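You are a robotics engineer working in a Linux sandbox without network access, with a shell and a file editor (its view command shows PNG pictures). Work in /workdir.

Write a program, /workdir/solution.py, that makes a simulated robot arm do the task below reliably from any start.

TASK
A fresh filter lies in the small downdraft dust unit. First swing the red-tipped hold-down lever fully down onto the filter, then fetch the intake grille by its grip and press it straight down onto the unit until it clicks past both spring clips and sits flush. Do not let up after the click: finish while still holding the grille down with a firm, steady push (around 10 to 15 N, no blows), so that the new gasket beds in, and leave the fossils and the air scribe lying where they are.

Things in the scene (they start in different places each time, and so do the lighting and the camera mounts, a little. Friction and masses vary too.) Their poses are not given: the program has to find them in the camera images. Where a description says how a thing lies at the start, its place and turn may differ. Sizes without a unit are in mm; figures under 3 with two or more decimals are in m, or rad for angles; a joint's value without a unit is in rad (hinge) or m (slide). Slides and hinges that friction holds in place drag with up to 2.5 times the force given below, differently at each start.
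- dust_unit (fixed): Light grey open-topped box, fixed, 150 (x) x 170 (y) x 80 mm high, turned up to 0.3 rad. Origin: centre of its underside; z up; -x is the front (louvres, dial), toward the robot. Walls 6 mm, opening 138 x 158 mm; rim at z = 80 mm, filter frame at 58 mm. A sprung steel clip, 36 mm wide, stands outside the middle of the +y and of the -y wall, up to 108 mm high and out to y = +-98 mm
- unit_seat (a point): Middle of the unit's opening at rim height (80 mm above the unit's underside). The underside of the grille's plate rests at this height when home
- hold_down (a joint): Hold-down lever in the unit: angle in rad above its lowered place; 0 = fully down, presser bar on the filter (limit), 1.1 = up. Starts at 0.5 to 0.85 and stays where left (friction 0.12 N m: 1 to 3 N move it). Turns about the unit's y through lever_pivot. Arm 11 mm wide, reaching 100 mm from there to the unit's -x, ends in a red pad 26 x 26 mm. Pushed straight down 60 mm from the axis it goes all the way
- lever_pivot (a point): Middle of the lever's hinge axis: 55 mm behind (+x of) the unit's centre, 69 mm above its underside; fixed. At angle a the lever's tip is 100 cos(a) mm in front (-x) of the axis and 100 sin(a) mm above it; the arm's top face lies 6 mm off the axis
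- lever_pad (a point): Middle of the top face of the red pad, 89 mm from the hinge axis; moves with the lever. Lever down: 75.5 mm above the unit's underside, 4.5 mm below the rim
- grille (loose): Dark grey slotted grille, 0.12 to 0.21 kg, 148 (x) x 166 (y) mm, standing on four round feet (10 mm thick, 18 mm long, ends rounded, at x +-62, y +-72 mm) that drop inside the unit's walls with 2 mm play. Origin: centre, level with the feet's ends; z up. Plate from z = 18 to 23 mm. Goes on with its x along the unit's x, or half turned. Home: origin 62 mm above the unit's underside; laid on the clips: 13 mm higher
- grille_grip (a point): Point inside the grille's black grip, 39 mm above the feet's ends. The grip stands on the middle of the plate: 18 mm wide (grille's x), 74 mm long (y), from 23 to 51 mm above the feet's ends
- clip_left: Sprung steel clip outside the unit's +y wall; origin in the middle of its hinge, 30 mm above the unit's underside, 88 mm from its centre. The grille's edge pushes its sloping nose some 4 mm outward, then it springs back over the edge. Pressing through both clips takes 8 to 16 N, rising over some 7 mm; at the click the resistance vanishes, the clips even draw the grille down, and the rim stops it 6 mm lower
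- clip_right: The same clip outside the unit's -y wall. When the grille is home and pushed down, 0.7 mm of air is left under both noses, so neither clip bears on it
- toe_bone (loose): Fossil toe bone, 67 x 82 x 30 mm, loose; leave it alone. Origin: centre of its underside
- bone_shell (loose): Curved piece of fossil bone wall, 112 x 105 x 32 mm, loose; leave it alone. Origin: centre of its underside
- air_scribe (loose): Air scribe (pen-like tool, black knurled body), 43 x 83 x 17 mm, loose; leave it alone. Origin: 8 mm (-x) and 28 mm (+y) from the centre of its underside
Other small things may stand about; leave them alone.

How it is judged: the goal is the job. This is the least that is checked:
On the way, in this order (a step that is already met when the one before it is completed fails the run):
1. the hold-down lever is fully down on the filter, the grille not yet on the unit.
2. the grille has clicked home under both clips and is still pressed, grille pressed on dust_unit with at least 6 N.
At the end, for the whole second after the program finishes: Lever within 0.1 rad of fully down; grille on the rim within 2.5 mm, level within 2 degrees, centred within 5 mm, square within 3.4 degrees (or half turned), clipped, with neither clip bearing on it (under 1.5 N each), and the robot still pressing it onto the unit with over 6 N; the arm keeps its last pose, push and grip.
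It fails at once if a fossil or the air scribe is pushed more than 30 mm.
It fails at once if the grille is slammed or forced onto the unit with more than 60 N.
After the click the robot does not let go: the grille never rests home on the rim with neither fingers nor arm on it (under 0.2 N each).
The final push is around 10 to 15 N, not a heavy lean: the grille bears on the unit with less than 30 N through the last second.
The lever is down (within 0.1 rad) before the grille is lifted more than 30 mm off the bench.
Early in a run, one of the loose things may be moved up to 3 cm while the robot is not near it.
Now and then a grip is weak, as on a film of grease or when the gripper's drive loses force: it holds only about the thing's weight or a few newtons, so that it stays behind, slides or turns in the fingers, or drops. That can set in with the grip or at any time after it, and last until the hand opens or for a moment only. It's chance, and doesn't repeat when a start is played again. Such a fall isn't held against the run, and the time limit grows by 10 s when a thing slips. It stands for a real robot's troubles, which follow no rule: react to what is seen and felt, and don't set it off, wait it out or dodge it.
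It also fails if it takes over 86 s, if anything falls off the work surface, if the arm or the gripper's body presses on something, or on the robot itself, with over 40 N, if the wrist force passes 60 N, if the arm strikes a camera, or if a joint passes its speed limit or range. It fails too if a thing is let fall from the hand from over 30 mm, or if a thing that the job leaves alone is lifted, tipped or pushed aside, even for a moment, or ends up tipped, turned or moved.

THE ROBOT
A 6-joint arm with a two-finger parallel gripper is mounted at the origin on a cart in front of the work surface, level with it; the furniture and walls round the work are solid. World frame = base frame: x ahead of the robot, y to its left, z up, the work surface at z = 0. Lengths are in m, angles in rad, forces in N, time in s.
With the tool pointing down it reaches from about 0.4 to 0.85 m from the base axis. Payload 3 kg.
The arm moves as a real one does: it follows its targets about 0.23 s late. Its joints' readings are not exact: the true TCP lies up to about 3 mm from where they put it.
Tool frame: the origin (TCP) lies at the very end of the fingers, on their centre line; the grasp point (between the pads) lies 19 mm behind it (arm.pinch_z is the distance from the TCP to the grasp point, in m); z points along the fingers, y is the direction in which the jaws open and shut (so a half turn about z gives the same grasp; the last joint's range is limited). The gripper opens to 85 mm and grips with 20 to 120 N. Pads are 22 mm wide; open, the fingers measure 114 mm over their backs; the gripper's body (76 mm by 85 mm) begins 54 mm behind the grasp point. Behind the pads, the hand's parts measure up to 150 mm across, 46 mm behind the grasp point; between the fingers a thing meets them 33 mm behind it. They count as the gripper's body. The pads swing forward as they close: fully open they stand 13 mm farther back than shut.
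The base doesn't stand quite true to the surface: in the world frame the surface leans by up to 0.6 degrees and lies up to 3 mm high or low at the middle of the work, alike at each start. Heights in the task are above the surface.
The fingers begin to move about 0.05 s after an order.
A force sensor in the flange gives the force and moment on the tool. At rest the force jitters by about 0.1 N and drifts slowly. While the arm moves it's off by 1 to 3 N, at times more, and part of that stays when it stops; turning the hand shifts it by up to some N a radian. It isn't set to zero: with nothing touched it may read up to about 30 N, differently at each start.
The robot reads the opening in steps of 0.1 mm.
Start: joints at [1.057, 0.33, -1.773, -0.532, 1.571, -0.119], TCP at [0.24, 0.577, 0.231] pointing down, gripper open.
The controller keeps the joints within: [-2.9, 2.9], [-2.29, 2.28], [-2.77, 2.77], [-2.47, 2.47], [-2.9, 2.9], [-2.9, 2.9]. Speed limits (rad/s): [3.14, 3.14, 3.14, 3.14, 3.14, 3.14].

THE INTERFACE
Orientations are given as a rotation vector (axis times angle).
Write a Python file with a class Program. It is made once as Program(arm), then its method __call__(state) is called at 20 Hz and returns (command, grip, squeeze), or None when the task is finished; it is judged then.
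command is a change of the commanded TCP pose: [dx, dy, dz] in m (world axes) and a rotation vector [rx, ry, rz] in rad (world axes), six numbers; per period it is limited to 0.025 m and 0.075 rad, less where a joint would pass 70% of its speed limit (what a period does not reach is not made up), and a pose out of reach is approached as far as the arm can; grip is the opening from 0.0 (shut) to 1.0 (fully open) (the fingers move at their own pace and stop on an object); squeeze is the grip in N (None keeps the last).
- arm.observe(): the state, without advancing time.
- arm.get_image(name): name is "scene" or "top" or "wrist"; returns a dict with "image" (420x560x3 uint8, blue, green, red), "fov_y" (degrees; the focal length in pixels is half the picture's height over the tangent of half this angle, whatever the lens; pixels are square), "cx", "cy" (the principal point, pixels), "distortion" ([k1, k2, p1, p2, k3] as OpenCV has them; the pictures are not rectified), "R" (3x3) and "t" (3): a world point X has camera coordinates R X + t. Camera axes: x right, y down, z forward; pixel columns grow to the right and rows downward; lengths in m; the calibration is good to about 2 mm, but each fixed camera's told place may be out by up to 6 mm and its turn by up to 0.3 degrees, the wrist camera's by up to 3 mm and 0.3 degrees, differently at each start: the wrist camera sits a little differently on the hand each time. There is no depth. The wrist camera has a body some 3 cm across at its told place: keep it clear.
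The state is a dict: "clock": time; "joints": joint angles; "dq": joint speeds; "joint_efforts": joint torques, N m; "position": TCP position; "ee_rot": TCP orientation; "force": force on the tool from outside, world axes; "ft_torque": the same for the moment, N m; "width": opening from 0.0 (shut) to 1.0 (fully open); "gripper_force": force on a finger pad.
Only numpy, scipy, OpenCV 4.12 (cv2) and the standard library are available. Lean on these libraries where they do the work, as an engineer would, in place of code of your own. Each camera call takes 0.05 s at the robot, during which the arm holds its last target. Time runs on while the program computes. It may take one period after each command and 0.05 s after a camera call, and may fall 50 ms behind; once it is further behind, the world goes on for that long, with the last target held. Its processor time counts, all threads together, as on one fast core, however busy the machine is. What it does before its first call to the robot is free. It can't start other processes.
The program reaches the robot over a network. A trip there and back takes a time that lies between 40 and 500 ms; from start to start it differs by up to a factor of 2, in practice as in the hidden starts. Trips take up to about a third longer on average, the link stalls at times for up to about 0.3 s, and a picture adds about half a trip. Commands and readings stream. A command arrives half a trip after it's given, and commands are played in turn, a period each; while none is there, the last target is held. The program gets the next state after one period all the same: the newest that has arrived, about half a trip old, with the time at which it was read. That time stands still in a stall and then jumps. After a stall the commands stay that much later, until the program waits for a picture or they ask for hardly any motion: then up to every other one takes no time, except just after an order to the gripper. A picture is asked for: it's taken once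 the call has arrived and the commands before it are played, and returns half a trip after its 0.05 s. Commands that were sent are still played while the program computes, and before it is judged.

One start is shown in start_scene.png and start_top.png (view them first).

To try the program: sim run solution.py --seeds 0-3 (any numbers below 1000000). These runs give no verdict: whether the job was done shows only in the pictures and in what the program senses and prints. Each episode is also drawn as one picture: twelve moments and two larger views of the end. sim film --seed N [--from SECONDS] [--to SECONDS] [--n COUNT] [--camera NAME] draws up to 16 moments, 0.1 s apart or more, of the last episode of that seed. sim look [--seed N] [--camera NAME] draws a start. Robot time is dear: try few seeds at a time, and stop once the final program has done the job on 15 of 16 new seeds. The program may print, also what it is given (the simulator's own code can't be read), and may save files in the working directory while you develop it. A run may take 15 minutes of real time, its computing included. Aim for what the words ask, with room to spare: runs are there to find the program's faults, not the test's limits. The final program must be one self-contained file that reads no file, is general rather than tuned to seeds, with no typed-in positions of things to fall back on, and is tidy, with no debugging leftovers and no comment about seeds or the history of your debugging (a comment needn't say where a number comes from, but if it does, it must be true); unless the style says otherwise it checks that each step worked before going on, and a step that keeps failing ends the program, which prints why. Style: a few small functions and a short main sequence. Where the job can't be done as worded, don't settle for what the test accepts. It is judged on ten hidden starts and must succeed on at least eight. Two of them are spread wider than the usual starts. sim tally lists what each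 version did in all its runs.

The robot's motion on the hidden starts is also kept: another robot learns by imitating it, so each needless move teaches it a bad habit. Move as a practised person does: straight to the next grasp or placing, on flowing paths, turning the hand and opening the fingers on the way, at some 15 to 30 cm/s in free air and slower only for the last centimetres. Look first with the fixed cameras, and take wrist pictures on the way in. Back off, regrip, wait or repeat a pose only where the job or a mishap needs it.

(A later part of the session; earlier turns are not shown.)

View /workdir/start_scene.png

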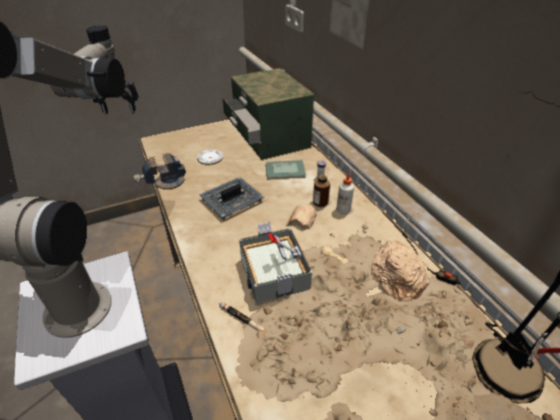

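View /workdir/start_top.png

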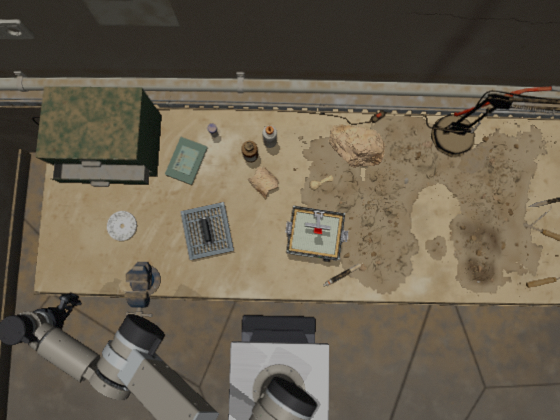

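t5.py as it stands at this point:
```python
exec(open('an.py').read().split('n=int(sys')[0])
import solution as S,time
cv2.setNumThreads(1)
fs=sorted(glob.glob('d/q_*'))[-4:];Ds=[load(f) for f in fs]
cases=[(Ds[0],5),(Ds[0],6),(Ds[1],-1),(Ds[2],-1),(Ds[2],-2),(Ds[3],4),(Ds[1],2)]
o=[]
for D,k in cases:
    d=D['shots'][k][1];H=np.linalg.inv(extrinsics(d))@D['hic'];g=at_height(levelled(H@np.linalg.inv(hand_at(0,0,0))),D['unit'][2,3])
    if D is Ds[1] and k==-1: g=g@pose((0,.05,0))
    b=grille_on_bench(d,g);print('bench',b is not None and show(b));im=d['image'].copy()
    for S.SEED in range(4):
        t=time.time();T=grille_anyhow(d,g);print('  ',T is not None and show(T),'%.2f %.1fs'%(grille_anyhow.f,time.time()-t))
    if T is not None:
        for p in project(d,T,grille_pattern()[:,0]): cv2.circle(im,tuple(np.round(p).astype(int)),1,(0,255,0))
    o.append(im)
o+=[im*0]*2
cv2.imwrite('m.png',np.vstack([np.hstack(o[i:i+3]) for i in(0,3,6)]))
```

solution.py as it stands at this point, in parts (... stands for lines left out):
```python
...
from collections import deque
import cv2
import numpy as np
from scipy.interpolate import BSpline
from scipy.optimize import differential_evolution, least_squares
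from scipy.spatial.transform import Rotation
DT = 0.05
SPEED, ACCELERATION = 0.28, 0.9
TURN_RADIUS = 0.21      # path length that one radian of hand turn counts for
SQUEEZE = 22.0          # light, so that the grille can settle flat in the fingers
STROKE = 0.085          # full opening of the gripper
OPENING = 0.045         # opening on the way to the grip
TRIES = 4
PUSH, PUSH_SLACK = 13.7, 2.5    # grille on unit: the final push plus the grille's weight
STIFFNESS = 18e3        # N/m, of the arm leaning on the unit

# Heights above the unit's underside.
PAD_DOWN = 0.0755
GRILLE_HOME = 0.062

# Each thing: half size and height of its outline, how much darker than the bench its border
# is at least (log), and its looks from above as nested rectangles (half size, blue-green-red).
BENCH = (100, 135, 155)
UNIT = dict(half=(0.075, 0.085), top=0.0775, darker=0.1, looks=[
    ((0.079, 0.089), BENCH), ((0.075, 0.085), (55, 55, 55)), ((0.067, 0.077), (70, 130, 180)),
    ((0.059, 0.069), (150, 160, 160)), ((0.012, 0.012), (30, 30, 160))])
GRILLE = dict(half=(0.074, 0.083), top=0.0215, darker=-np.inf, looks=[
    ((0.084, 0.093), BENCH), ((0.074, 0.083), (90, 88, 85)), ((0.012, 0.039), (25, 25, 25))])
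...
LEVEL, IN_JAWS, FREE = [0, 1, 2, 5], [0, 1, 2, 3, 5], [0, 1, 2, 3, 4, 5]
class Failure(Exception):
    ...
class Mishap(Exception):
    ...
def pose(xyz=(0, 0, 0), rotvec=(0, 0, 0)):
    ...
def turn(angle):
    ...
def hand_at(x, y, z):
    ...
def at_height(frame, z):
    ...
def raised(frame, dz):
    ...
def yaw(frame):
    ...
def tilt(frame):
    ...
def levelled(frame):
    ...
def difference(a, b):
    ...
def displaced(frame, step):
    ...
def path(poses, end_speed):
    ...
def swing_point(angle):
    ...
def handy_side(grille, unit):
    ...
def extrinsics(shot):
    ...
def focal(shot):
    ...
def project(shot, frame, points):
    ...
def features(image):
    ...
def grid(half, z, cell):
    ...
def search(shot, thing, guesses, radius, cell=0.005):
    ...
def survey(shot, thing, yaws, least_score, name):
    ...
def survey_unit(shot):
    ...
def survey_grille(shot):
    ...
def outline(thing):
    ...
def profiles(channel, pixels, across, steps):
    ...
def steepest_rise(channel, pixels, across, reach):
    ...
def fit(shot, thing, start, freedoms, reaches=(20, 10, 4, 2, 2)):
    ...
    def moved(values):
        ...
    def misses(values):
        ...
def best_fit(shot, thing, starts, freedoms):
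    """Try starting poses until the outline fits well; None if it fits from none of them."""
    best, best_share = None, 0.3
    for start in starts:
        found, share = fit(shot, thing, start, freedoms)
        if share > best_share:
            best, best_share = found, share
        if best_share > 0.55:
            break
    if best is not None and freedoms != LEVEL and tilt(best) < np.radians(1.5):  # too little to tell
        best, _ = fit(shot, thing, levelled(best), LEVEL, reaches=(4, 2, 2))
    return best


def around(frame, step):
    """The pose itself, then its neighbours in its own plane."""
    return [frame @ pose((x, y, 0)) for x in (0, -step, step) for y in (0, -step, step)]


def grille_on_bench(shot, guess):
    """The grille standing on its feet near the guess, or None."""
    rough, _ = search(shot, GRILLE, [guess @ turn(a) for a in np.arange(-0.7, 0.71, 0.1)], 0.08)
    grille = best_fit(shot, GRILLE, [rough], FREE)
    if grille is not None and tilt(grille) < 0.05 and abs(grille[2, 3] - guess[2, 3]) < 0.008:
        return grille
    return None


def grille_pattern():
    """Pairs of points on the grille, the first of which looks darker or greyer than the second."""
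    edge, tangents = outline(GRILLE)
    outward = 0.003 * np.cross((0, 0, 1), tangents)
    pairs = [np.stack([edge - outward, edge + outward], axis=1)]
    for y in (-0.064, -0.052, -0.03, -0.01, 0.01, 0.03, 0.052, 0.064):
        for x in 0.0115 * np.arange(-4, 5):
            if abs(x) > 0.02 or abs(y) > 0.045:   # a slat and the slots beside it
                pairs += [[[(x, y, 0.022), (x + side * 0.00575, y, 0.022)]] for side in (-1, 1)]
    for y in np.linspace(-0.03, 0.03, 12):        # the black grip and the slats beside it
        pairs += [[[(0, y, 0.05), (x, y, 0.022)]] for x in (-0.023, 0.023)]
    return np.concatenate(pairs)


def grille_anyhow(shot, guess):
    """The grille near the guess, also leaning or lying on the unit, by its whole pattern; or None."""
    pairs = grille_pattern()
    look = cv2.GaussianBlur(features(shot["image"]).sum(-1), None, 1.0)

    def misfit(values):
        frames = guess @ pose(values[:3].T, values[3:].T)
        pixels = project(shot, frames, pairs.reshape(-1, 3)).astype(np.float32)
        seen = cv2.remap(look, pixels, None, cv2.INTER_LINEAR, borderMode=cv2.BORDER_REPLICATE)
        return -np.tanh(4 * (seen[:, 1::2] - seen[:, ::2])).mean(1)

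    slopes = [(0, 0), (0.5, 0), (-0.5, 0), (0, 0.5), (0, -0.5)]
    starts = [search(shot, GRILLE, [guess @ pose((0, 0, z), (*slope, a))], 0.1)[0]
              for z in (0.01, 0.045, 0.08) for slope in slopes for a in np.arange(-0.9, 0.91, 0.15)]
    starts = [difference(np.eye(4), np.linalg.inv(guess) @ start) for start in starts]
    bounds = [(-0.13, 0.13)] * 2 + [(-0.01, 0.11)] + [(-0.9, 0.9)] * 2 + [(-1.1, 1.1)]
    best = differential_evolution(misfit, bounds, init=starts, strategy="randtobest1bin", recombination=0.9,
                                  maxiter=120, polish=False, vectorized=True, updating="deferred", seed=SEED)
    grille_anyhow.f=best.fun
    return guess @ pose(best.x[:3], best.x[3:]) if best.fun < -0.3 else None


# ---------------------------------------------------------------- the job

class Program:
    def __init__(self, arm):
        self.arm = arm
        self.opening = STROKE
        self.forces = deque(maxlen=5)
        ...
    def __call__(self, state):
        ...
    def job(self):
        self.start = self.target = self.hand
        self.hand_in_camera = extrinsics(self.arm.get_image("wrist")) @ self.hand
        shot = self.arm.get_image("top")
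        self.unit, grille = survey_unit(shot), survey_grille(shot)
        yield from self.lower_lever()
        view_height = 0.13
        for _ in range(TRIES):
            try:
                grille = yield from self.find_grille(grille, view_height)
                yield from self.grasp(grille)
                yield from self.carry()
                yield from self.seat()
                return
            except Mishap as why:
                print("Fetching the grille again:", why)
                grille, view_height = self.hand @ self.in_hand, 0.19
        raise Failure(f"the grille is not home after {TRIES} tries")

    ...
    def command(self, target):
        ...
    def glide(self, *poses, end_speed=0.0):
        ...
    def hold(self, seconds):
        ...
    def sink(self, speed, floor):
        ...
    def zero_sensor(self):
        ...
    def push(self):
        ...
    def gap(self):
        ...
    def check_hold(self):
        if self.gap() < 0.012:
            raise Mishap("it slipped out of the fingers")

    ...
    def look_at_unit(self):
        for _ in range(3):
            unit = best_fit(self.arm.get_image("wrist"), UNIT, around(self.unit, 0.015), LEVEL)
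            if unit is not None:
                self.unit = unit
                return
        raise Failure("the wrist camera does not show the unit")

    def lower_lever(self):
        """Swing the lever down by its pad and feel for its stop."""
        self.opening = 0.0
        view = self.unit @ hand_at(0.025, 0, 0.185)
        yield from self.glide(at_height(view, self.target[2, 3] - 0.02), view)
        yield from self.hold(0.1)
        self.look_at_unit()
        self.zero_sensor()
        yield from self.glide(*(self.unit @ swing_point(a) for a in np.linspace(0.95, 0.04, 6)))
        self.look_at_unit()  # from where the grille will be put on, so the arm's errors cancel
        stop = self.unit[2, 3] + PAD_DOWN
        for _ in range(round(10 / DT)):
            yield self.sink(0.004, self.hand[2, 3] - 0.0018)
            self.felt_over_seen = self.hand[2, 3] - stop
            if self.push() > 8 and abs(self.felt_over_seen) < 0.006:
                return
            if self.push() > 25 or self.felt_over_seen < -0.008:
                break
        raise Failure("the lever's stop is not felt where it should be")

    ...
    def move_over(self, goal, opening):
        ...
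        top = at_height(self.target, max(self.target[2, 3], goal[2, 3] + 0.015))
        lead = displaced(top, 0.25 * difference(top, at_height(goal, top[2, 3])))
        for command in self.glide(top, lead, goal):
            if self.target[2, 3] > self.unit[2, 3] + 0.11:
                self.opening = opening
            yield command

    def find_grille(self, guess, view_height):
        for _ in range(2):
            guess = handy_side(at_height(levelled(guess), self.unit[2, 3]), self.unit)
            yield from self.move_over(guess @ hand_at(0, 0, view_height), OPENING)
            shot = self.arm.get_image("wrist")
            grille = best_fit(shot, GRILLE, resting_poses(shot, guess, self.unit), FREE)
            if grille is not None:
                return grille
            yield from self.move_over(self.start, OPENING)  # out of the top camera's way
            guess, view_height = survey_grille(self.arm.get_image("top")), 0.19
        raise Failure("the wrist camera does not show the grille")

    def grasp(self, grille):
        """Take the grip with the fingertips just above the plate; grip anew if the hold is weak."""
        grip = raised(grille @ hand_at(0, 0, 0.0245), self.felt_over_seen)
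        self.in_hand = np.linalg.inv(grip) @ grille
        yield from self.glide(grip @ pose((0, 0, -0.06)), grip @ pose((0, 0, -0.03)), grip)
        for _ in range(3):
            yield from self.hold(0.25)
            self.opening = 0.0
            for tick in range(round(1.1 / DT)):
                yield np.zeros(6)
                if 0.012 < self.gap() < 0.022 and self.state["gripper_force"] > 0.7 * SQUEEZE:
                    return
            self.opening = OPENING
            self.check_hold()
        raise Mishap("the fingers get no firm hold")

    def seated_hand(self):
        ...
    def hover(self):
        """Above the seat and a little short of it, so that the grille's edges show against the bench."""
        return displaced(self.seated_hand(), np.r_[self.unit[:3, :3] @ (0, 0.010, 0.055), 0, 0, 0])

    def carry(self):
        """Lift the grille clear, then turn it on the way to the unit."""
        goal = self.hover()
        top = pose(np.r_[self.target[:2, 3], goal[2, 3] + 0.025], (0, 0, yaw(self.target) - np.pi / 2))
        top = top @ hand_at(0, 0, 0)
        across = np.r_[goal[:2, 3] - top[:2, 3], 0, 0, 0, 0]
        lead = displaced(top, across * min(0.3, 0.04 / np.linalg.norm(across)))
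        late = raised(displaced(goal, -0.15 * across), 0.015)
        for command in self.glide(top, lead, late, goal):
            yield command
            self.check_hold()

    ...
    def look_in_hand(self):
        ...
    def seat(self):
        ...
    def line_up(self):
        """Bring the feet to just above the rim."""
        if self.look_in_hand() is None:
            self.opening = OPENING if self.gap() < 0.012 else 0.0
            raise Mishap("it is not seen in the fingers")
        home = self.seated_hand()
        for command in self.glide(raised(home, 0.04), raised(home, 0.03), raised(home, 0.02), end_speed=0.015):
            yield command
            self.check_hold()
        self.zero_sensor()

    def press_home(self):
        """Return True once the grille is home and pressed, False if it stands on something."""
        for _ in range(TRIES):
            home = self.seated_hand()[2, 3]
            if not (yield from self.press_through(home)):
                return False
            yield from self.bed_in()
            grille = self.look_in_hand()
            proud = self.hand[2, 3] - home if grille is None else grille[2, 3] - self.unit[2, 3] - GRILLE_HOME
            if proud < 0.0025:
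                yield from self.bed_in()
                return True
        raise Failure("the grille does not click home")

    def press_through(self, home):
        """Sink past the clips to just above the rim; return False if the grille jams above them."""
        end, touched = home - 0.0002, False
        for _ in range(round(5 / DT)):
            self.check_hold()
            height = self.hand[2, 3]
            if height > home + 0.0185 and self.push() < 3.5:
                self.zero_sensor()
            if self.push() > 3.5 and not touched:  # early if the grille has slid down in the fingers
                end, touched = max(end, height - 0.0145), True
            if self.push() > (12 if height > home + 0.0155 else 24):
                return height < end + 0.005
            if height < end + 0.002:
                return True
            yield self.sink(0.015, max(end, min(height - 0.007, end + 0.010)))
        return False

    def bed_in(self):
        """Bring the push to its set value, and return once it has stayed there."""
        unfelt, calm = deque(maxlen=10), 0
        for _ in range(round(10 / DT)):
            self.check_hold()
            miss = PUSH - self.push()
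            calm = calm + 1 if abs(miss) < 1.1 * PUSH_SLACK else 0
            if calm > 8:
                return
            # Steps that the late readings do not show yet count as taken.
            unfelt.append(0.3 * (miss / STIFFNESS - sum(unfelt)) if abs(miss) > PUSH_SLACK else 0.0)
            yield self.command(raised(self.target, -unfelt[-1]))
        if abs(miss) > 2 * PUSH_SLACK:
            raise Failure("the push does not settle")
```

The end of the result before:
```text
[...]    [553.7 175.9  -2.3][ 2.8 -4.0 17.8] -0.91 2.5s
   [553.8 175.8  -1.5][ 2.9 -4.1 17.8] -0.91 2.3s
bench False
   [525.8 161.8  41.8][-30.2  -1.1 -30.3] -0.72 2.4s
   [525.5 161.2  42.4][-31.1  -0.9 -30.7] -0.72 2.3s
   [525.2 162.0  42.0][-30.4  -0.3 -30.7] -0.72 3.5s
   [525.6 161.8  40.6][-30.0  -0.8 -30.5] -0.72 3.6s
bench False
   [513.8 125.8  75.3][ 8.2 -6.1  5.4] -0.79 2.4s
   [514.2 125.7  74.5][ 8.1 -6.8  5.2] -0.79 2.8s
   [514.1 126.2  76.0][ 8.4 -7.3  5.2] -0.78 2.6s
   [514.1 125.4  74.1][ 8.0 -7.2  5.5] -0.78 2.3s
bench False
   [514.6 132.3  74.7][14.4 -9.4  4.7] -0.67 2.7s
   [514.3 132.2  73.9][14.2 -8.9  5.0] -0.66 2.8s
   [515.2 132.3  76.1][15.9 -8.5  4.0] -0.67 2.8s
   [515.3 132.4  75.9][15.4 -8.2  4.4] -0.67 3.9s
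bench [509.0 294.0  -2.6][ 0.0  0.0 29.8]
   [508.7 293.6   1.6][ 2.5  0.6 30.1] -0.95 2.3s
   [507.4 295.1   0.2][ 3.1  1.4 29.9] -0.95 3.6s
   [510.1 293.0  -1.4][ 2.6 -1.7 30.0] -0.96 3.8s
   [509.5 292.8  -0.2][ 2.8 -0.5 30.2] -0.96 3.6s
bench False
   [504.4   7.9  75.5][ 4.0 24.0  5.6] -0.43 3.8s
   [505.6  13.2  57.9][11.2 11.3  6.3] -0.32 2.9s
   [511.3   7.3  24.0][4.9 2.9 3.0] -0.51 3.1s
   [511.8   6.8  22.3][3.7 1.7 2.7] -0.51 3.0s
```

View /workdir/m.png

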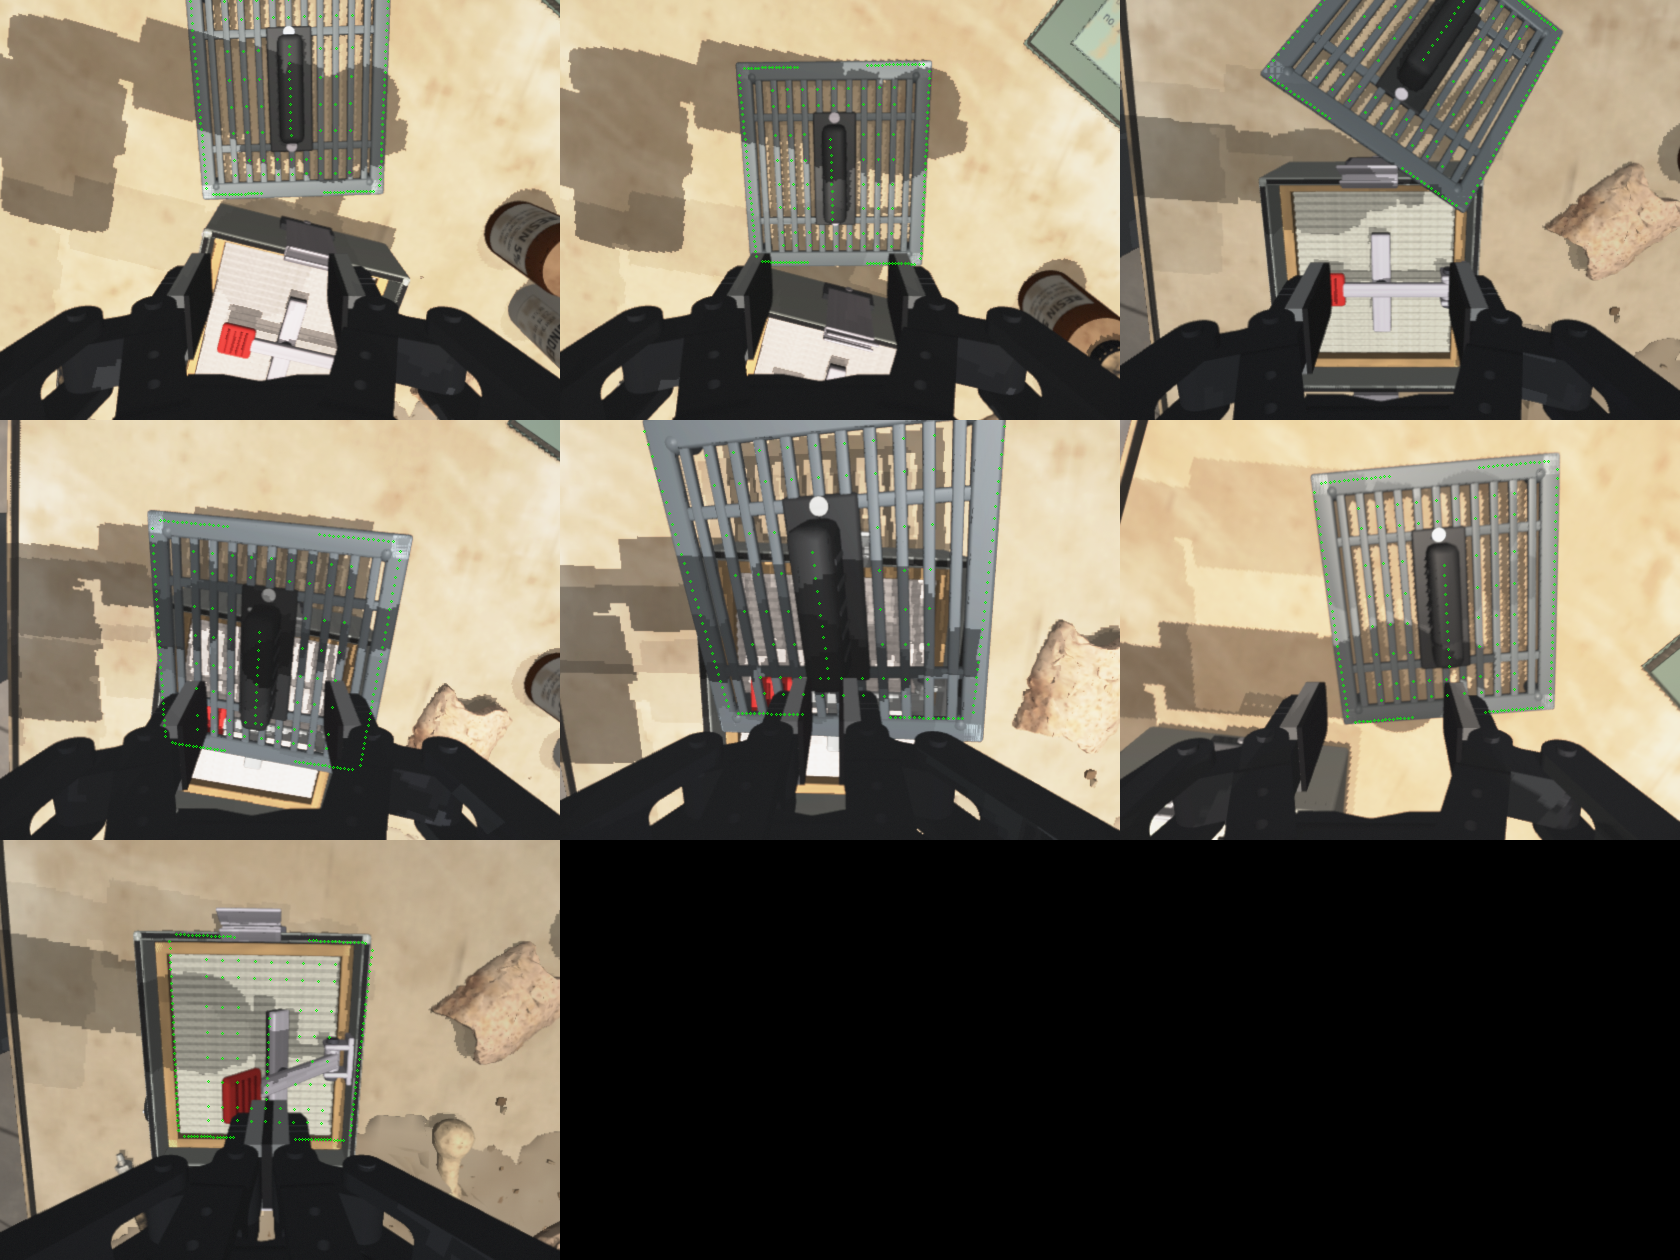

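```bash
cd /workdir; python3 - <<'E'
s=open('solution.py').read()
def rep(a,b,n=1):
    global s
    assert s.count(a)==n,a
    s=s.replace(a,b)
i=s.index('def grille_pattern');j=s.index('# ---------------------------------------------------------------- the job')
s=s[:i]+'''def grille_pattern():
    """Pairs of points, the first darker or greyer than the second: across the outline, and within it."""
    edge, tangents = outline(GRILLE)
    outward = np.cross((0, 0, 1), tangents) * np.resize([0.003, 0.001], (len(edge), 1))
    slats = [[(x, y, 0.022), (x + to_slot, y, 0.022)]
             for y in (-0.064, -0.052, -0.03, -0.01, 0.01, 0.03, 0.052, 0.064)
             for x in 0.0115 * np.arange(-4, 5) if abs(x) > 0.02 or abs(y) > 0.045
             for to_slot in (-0.00575, 0.00575)]
    grip = [[(0, y, 0.05), (x, y, 0.022)] for y in np.linspace(-0.03, 0.03, 12) for x in (-0.023, 0.023)]
    return np.stack([edge - outward, edge + outward], axis=1), np.array(slats + grip)


def grille_askew(shot, guess):
    """The grille leaning or lying on something near the guess, found by its whole pattern, or None."""
    border, within = grille_pattern()
    look = cv2.GaussianBlur(features(shot["image"]).sum(-1), None, 1.0)

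    def misfit(values, pairs):
        pixels = project(shot, guess @ pose(values[:3].T, values[3:].T), pairs.reshape(-1, 3))
        seen = cv2.remap(look, pixels.astype(np.float32), None, cv2.INTER_LINEAR,
                         borderMode=cv2.BORDER_REPLICATE)
        return -np.tanh(4 * (seen[:, 1::2] - seen[:, ::2])).mean(1)

    slopes = [(0, 0), (0.5, 0), (-0.5, 0), (0, 0.5), (0, -0.5)]
    starts = [search(shot, GRILLE, [guess @ pose((0, 0, z), (*slope, a))], 0.1)[0]
              for z in (0.01, 0.045, 0.08) for slope in slopes for a in np.arange(-0.9, 0.91, 0.15)]
    bounds = [(-0.14, 0.14)] * 2 + [(-0.01, 0.11)] + [(-0.9, 0.9)] * 2 + [(-1.1, 1.1)]
    best = differential_evolution(
        misfit, bounds, args=(np.concatenate([border, within]),),
        init=[difference(np.eye(4), np.linalg.inv(guess) @ start) for start in starts],
        strategy="randtobest1bin", recombination=0.9, maxiter=120, polish=False,
        vectorized=True, updating="deferred").x
    return guess @ pose(best[:3], best[3:]) if misfit(best[:, None], within)[0] < -0.45 else None


'''+s[j:]
rep('if share > best_share:','if share > best_share and abs(found[2, 3] - start[2, 3]) < 0.015:')
rep('''            grille = best_fit(shot, GRILLE, resting_poses(shot, guess, self.unit), FREE)
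            if grille is not None:
                return grille
''','''            for finder, clearance in ((grille_on_bench, 0.0015), (grille_askew, 0.004)):
                grille = finder(shot, guess)
                if grille is not None:
                    return grille, clearance
''')
rep('''    def find_grille(self, guess, view_height):
''','''    def find_grille(self, guess, view_height):
        """Return the grille's pose, and how far above its plate the fingertips should stay."""
''')
rep('''    def grasp(self, grille):
''','''    def grasp(self, grille, clearance):
''')
rep('hand_at(0, 0, 0.0245)','hand_at(0, 0, PLATE_TOP + clearance)')
rep('GRILLE_HOME = 0.062\n','GRILLE_HOME = 0.062\nPLATE_TOP = 0.023       # above the ends of the grille\'s feet\n')
rep('''        self.in_hand = np.linalg.inv(grip) @ grille
''','''        self.in_hand, self.last_known = np.linalg.inv(grip) @ grille, grille
''')
rep('''        self.unit, grille = survey_unit(shot), survey_grille(shot)''','''        self.unit, self.last_known = survey_unit(shot), survey_grille(shot)''')
rep('''                grille = yield from self.find_grille(grille, view_height)
                yield from self.grasp(grille)
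''','''                grille, clearance = yield from self.find_grille(self.last_known, view_height)
                yield from self.grasp(grille, clearance)
''')
rep("grille, view_height = self.hand @ self.in_hand, 0.19","view_height = 0.2")
rep('get_image("top")), 0.19','get_image("top")), 0.2')
rep('''            raise Mishap("it slipped out of the fingers")
''','''            raise Mishap("it is not in the fingers")
        self.last_known = self.hand @ self.in_hand
''')
rep('''        """Above the seat and a little short of it, so that the grille's edges show against the bench."""''',
'''        """Just above the clips, and a little short, so that the grille's edges show against the bench."""''')
rep('(0, 0.010, 0.055)','(0, 0.006, 0.039)')
rep('''        top = pose(np.r_[self.target[:2, 3], goal[2, 3] + 0.025], (0, 0, yaw(self.target) - np.pi / 2))
        top = top @ hand_at(0, 0, 0)
''','''        top = at_height(levelled(self.target @ self.in_hand) @ hand_at(0, 0, 0), goal[2, 3] + 0.04)
''')
rep('-0.15 * across), 0.015)','-0.15 * across), 0.025)')
rep('''        if self.look_in_hand() is None:
            self.opening = OPENING if self.gap() < 0.012 else 0.0
            raise Mishap("it is not seen in the fingers")
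        home = self.seated_hand()
        for command in self.glide(raised(home, 0.04), raised(home, 0.03), raised(home, 0.02), end_speed=0.015):
''','''        for _ in range(3):
            if self.look_in_hand() is not None:
                break
            yield from self.hold(0.1)
            self.check_hold()
        else:
            print("The grille is felt but not seen in the fingers; going by the grasp.")
        home = self.seated_hand()
        for command in self.glide(raised(home, 0.033), raised(home, 0.02), end_speed=0.015):
''')
open('solution.py','w').write(s)
s=open('t5.py').read()
s=s.replace("for S.SEED in range(4)","for _ in range(3)").replace("grille_anyhow(d","grille_askew(d").replace("'%.2f %.1fs'%(grille_anyhow.f,time.time()-t)","").replace("grille_pattern()[:,0]","grille_pattern()[1][:,0]")
open('t5.py','w').write(s)
E
python3 t5.py
cat >> wrap.py <<'E'
_ga=grille_askew
def grille_askew(*a):
    r=_ga(*a); _ev.append('  askew '+(_show(r) if r is not None else 'None')); return r
E
sed -i "s/print('\\\\n'.join(D\['ev'\]))/print('\\\\n'.join(e for e in D['ev'] if 'askew' in e or float(e[-4:])>.3))/" an.py
for p in "0.10 6" "0.05 7" "0.012 8"; do set -- $p; (cat solution.py wrap.py hook_drop.py; echo "DIST=$1") > drop$2.py; sim run drop$2.py --seeds $2; done; python3 an.py 3
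```

View /workdir/m.png

```text
bench [552.0 175.3  -4.9][ 0.0  0.0 17.4]
   [552.1 174.8  -5.0][ 1.4  0.7 16.9]
   [552.3 174.8  -6.3][-0.2  0.5 17.1]
   [552.2 174.9  -4.5][ 0.1  0.7 16.9]
bench [552.3 175.2  -4.6][ 0.0  0.0 17.4]
   [552.5 175.8  -3.2][ 1.1 -0.8 17.5]
   [552.4 175.6  -2.3][ 1.7 -0.8 17.6]
   [552.5 175.9  -2.1][ 2.5 -1.1 17.5]
bench False
   [525.6 161.9  39.6][-29.9  -0.1 -30.4]
   [525.6 162.1  39.4][-29.6   0.6 -30.4]
   [525.7 162.5  38.5][-29.3   0.6 -30.3]
bench False
   [514.6 127.4  77.5][ 8.1 -8.1  5.1]
   [514.5 127.4  77.7][ 8.3 -8.7  5.0]
   [514.8 127.6  77.9][ 8.2 -8.5  5.2]
bench False
   [515.5 127.6  78.2][ 9.0 -9.1  5.3]
   [515.4 127.7  77.6][  8.7 -10.4   5.9]
   [515.4 127.5  77.6][  8.5 -10.4   5.9]
bench [509.0 294.0  -2.6][ 0.0  0.0 29.8]
   [508.8 294.0  -2.4][ 0.9  0.1 29.9]
   [508.7 294.3  -2.1][ 0.4 -0.3 29.5]
   [508.5 294.0  -1.0][ 0.9  0.5 29.7]
bench False
   False
   False
   False
seed 6: ran (32.11 s, 2.27 s of it while the program computed)
  peaks (forces smoothed over 0.04 s; joint_speed as a share of its limit): {'wrist_N': 24.52, 'joint_speed': 0.43}
  printed:
    Fetching the grille again: it is not in the fingers
    Fetching the grille again: it is not in the fingers
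    Done: the grille is home and pressed.
    id [504.   4.  -2.]
seed 6 drawn, picture: /workdir/pics/film_20_6.png
1 run
seed 7: ran (28.12 s, 2.41 s of it while the program computed)
  peaks (forces smoothed over 0.04 s; joint_speed as a share of its limit): {'wrist_N': 27.96, 'joint_speed': 0.55}
  printed:
    Fetching the grille again: it is not in the fingers
    Done: the grille is home and pressed.
    id [513.  58.  -3.]
seed 7 drawn, picture: /workdir/pics/film_21_7.png
1 run
seed 8: ran (31.29 s, 5.06 s of it while the program computed)
  peaks (forces smoothed over 0.04 s; joint_speed as a share of its limit): {'wrist_N': 31.01, 'joint_speed': 0.38}
  printed:
    Fetching the grille again: it is not in the fingers
    Done: the grille is home and pressed.
    id [453.  58.  -4.]
seed 8 drawn, picture: /workdir/pics/film_22_8.png
1 run
== d/q_1799216654113383198.pkl unit [504.0   3.8  -1.5][0.0 0.0 4.3] off -1.6
  fit U [503.1   3.4  -1.3][0.  0.  4.3] 0.91
  fit U [504.    3.8  -1.5][0.  0.  4.3] 0.66
  fit G [ 5.582e+02  3.321e+02 -4.000e-01][-0.1 -0.1  5.2] 0.91
  fit G [ 5.582e+02  3.321e+02 -3.000e-01][0.  0.  5.2] 0.91
  fit G [ 5.598e+02  3.314e+02 -3.000e-01][-0.1 -0.1  5.3] 1.00
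  fit G [ 5.598e+02  3.314e+02 -2.000e-01][0.  0.  5.3] 1.00
  fit G [503.5   8.8  57.2][0.1 0.1 4.4] 0.41
  askew [526.2 163.8  39.5][-29.2   0.4 -35.7]
  fit G [506.5  23.9 104.1][-1.8  0.1  2. ] 0.75
  fit G [504.2   4.9  60.1][ 0.1 -0.1  4.3] 0.75
  fit G [504.2   4.8  60.1][0.  0.  4.3] 0.75
 lower_lever/glide@0.0 lower_lever/hold@3.2 lower_lever/glide@3.3 lower_lever@4.5 find_grille/move_over@7.8 grasp/glide@9.5 grasp/hold@10.5 grasp@10.8 carry@11.2 find_grille/move_over@11.9 grasp/glide@12.6 grasp/hold@14.0 grasp@14.2 carry@14.8 seat/line_up/hold@16.8 find_grille/move_over@17.7 grasp/glide@18.7 grasp/hold@22.2 grasp@22.5 carry@22.9 seat/line_up@24.6 seat/press_home/press_through@25.2 seat/press_home/bed_in@27.0 end@29.2
inhand [ 2.0  1.3 30.9][178.6  -0.0  89.9]
maxFz 12.9
29.24 end                cmd -1.18 pos [ 0.2  0.0 -0.4] F [-3.3  0.2 12.3] M(Ncm) [47.8 -9.4 -4.4] w 17.4 g 26
30.39 end                cmd -1.18 pos [ 0.2  0.0 -0.4] F [-3.4  0.2 12.6] M(Ncm) [ 46.7 -11.6  -5.5] w 17.4 g 26
== d/q_1799216742298789159.pkl unit [513.1  58.2  -2.7][ 0.0  0.0 -0.7] off -0.1
  fit U [512.5  57.6  -2.7][ 0.   0.  -0.7] 0.84
  fit U [513.1  58.2  -2.7][ 0.   0.  -0.7] 0.66
  fit G [525.3 375.9  -1.9][-0.4 -0.  63.2] 0.88
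  fit G [525.2 375.9  -1.8][ 0.   0.  63.2] 0.88
  fit G [520.   82.9  74.3][ 3.2 -0.2  4.9] 0.50
  fit G [520.1  83.   74.3][3.2 0.3 4.9] 0.56
  fit G [520.   82.9  74.3][3.2 0.3 4.9] 0.56
  fit G [494.4 116.5  -0.7][  7.9 -12.9   3.2] 0.69
  askew [517.2 121.   75.2][ 7.1 -9.1  2.9]
  fit G [516.1  74.4 113.6][ 2.2 -0.4  0. ] 0.69
  fit G [512.8  59.9  59. ][ 0.  -0.1 -0.7] 0.69
  fit G [512.9  59.9  59. ][ 0.   0.  -0.7] 0.69
 lower_lever/glide@0.0 lower_lever/hold@3.2 lower_lever/glide@3.3 lower_lever@4.4 find_grille/move_over@7.2 grasp/glide@9.2 grasp/hold@10.3 grasp@10.5 carry@11.0 seat/line_up/hold@13.3 find_grille/move_over@14.6 grasp/glide@15.7 grasp/hold@18.5 grasp@18.7 carry@19.2 seat/line_up@20.1 seat/press_home/press_through@20.8 seat/press_home/bed_in@22.7 end@25.2
inhand [-1.0  0.4 27.3][-178.2    0.0   89.7]
maxFz 12.7
25.18 end                cmd -1.22 pos [ 0.4  0.4 -0.5] F [-5.3 -0.2 12.3] M(Ncm) [-5.6 26.6 -2.2] w 17.5 g 25
26.38 end                cmd -1.22 pos [ 0.3  0.5 -0.5] F [-5.1 -0.0 12.5] M(Ncm) [-9.8 32.8 -2.7] w 17.5 g 25
== d/q_1799216818257554126.pkl unit [453.0  57.8  -4.0][ 0.0  0.0 18.3] off 0.6
  fit U [452.9  57.2  -3.7][ 0.   0.  18.4] 0.84
  fit U [453.   57.8  -4. ][ 0.   0.  18.3] 0.66
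  fit G [509.  294.   -2.8][-0.3 -0.1 29.8] 1.00
  fit G [509.  294.   -2.6][ 0.   0.  29.8] 1.00
  fit G [484.5  97.5  -5.8][ 9.5 -1.1 20.3] 0.78
  askew [461.8  81.4  69.3][11.  -7.8 19.8]
  fit G [453.5  70.5 107.8][ 0.1 -0.4 19.2] 0.75
  fit G [453.6  70.5 107.8][ 0.   0.  19.2] 0.72
  fit G [453.6  59.1  58.9][-0.9 -0.1 18.3] 0.34
  fit G [453.4  59.6  58.2][ 1.1 -0.1 18.3] 0.38
  fit G [453.3  59.5  58.3][ 1.1 -0.1 18.3] 0.34
  fit G [453.3  59.6  58.2][ 1.2 -0.1 18.3] 0.38
  fit G [465.2  21.8  58.2][ 0.3 -0.1 17.7] 0.44
  fit G [453.3  59.6  58.3][ 1.1 -0.1 18.3] 0.34
  fit G [453.3  59.5  58.3][ 1.1 -0.1 18.3] 0.34
  fit G [465.3  21.7  58.4][ 0.   0.  17.7] 0.44
 lower_lever/glide@0.0 lower_lever/hold@3.5 lower_lever/glide@3.5 lower_lever@4.9 find_grille/move_over@7.9 grasp/glide@9.4 grasp/hold@10.6 grasp@10.9 carry@11.4 seat/line_up/hold@13.1 find_grille/move_over@16.7 grasp/glide@17.4 grasp/hold@21.4 grasp@21.6 carry@22.2 seat/line_up@23.0 seat/press_home/press_through@23.8 seat/press_home/bed_in@25.9 end@28.2
inhand [ 1.7 -0.9 32.2][179.5  -0.4  89.6]
maxFz 14.0
28.23 end                cmd -0.73 pos [ 0.5 -0.4  0.4] F [-4.0  1.5 13.7] M(Ncm) [-25.5  32.3  -3.2] w 17.4 g 25
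29.43 end                cmd -0.73 pos [ 0.5 -0.4  0.4] F [-3.6  1.5 13.7] M(Ncm) [-25.4  38.5  -3.8] w 17.4 g 25
```

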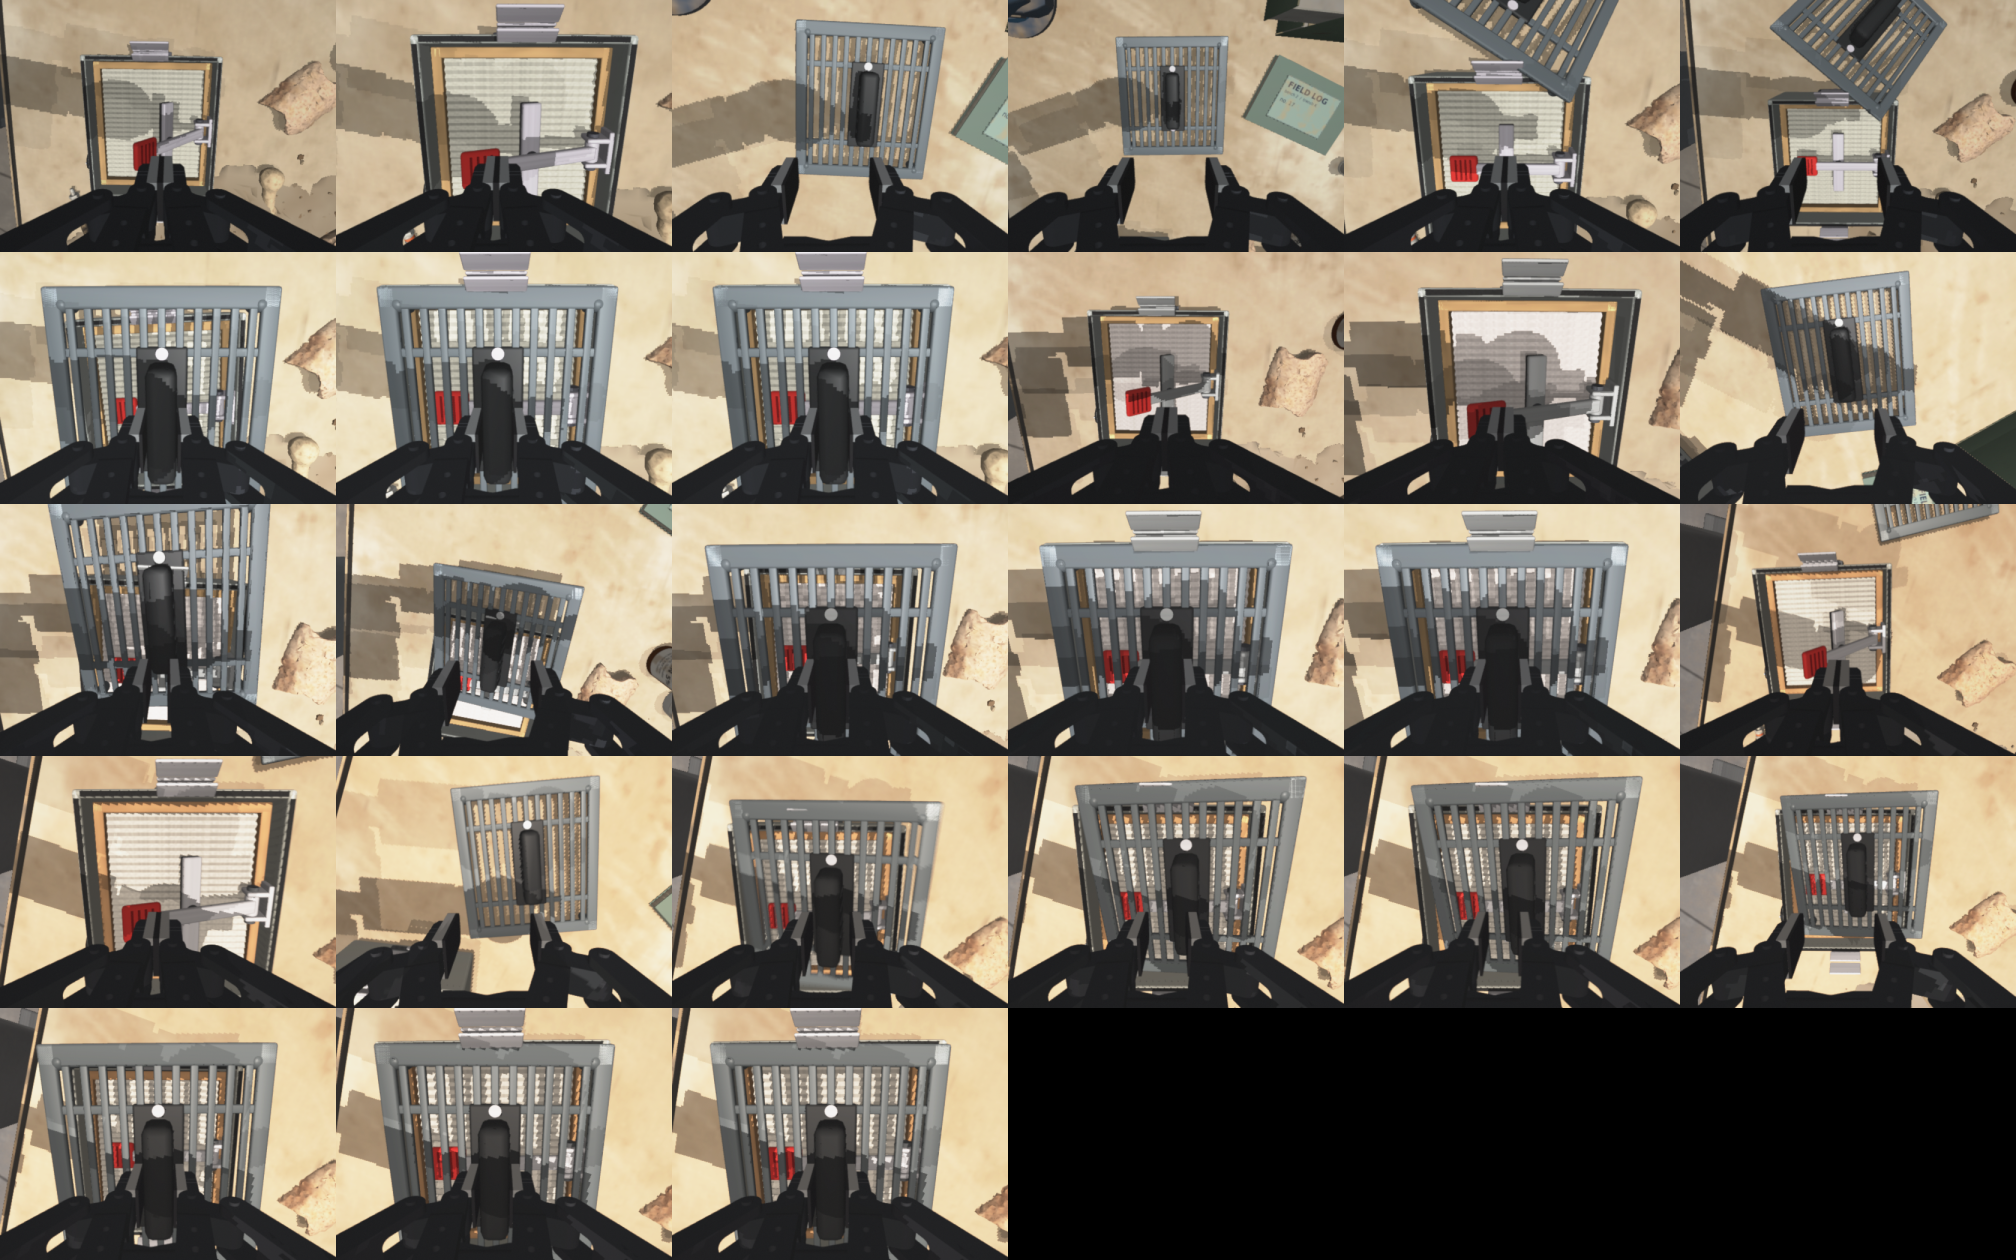

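```bash
cd /workdir; python3 - <<'E'
s=open('solution.py').read()
def rep(a,b,n=1):
    global s
    assert s.count(a)==n,a
    s=s.replace(a,b)
i=s.index('def grille_on_bench');j=s.index('def grille_pattern')
s=s[:i]+s[j:]
i=s.index('def grille_askew');j=s.index('# ---------------------------------------------------------------- the job')
s=s[:i]+'''def shading(shot):
    return cv2.GaussianBlur(features(shot["image"]).sum(-1), None, 1.0)


def agreement(shot, shade, frames, pairs):
    """For each of a stack of poses, how well the picture bears out the pairs, from -1 to 1."""
    pixels = project(shot, frames, pairs.reshape(-1, 3)).astype(np.float32)
    seen = cv2.remap(shade, pixels, None, cv2.INTER_LINEAR, borderMode=cv2.BORDER_REPLICATE)
    return np.tanh(4 * (seen[:, 1::2] - seen[:, ::2])).mean(1)


def shows_slats(shot, grille):
    return agreement(shot, shading(shot), grille[None], grille_pattern()[1])[0] > 0.45


def grille_on_bench(shot, guess):
    """The grille standing on its feet near the guess, or None."""
    rough, _ = search(shot, GRILLE, [guess @ turn(a) for a in np.arange(-0.7, 0.71, 0.1)], 0.08)
    grille = best_fit(shot, GRILLE, [rough], FREE)
    return grille if grille is not None and tilt(grille) < 0.05 and shows_slats(shot, grille) else None


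def grille_askew(shot, guess):
    """The grille leaning or lying on something near the guess, found by its whole pattern, or None."""
    shade, pairs = shading(shot), np.concatenate(grille_pattern())
    slopes = [(0, 0), (0.5, 0), (-0.5, 0), (0, 0.5), (0, -0.5)]
    starts = [search(shot, GRILLE, [guess @ pose((0, 0, z), (*slope, a))], 0.1)[0]
              for z in (0.01, 0.045, 0.08) for slope in slopes for a in np.arange(-0.9, 0.91, 0.15)]
    best = differential_evolution(
        lambda v: -agreement(shot, shade, guess @ pose(v[:3].T, v[3:].T), pairs),
        bounds=[(-0.14, 0.14)] * 2 + [(-0.01, 0.11)] + [(-0.9, 0.9)] * 2 + [(-1.1, 1.1)],
        init=[difference(np.eye(4), np.linalg.inv(guess) @ start) for start in starts],
        strategy="randtobest1bin", recombination=0.9, maxiter=120, polish=False,
        vectorized=True, updating="deferred").x
    grille = guess @ pose(best[:3], best[3:])
    return grille if shows_slats(shot, grille) else None


'''+s[j:]
rep('abs(found[2, 3] - start[2, 3]) < 0.015','np.linalg.norm(found[:3, 3] - start[:3, 3]) < 0.018')
rep('''            if proud < 0.0025:
                yield from self.bed_in()
                return True
        raise Failure("the grille does not click home")''','''            if proud < 0.0025 and (yield from self.bed_in()):
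                return True
        raise Failure("the grille does not click home and take a steady push")''')
rep('''        """Bring the push to its set value, and return once it has stayed there."""''','''        """Bring the push to its set value; return whether it has stayed there."""''')
rep('''        for _ in range(round(10 / DT)):
            self.check_hold()''','''        for _ in range(round(6 / DT)):
            self.check_hold()''')
rep('''            if calm > 8:
                return
''','''            if calm > 8:
                return True
''')
rep('''        if abs(miss) > 2 * PUSH_SLACK:
            raise Failure("the push does not settle")
''','''        return False
''')
open('solution.py','w').write(s)
E
cat > t6.py <<'E'
exec(open('an.py').read().split('n=int(sys')[0])
l,sh=pickle.load(open(sorted(glob.glob('d/p1_*'))[0],'rb'));d=sh[2][1]
r=least_squares(lambda v:np.r_[project(d,np.eye(4),np.array([[v[0],v[1],0],[v[0],v[1],v[2]]])).ravel()-[464,200,529,256]],[.77,.1,.12]);print('bottle',r.x*1e3,r.cost)
for f in sorted(glob.glob('d/q_*')):
    D=load(f);sh=[x[1] for x in D['shots']];g=at_height(handy_side(survey_grille(sh[1]),D['unit']),D['unit'][2,3]);T=grille_on_bench(sh[4],g)
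    inh=np.linalg.inv(hand_at(0,0,.025));P=np.vstack([outline(GRILLE)[0],[(a*.074,b*.083,.02) for a in(-1,1) for b in(-1,1)]]);feet=np.array([(a*.062,b*.072,0,1) for a in(-1,1) for b in(-1,1)])
    m=9;fz=9
    for st,_,p,_ in D['log']:
        if ('carry' in p or 'line_up' in p) and st['width']>.15:
            G=pose(st['position'],st['ee_rot'])@inh;Q=P@G[:3,:3].T+G[:3,3];m=min(m,np.linalg.norm(Q[:,:2]-r.x[:2],axis=1).min())
            F=feet@(np.linalg.inv(D['unit'])@G).T
            for x,y,z,_ in F:
                if abs(x)<.03 and .07<abs(y)<.11: fz=min(fz,z-.108)
    print(show(D['unit']),'slats %.2f'%agreement(sh[4],shading(sh[4]),T[None],grille_pattern()[1])[0],'to bottle axis %.0f'%(m*1e3),'feet over clip %.0f'%(fz*1e3))
E
python3 t6.py
```

```text
bottle [769.8 118.5 107.0] 54.61510565112375
[516.1 -36.9  -2.6][ 0.0  0.0 11.4] slats 0.80 to bottle axis 147 feet over clip 25
[588.1 119.1  -2.0][ 0.0  0.0 20.9] slats 0.87 to bottle axis 96 feet over clip 9000
[516.1 -36.9  -2.6][ 0.0  0.0 11.4] slats 0.79 to bottle axis 151 feet over clip 21
[451.8 -48.2  -3.6][ 0.0  0.0 -5.5] slats 0.85 to bottle axis 174 feet over clip 9000
[584.6  67.5  -1.3][0.0 0.0 0.3] slats 0.79 to bottle axis 112 feet over clip 16
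[597.0 -11.3  -4.6][0.0 0.0 1.0] slats 0.96 to bottle axis 107 feet over clip 9000
[504.0   3.8  -1.5][0.0 0.0 4.3] slats 0.95 to bottle axis 150 feet over clip 26
[513.1  58.2  -2.7][ 0.0  0.0 -0.7] slats 0.87 to bottle axis 156 feet over clip 25
[453.0  57.8  -4.0][ 0.0  0.0 18.3] slats 0.93 to bottle axis 184 feet over clip 9000
[504.0   3.8  -1.5][0.0 0.0 4.3] slats 0.95 to bottle axis 146 feet over clip 18
[513.1  58.2  -2.7][ 0.0  0.0 -0.7] slats 0.87 to bottle axis 156 feet over clip 23
[453.0  57.8  -4.0][ 0.0  0.0 18.3] slats 0.93 to bottle axis 183 feet over clip 9000
```

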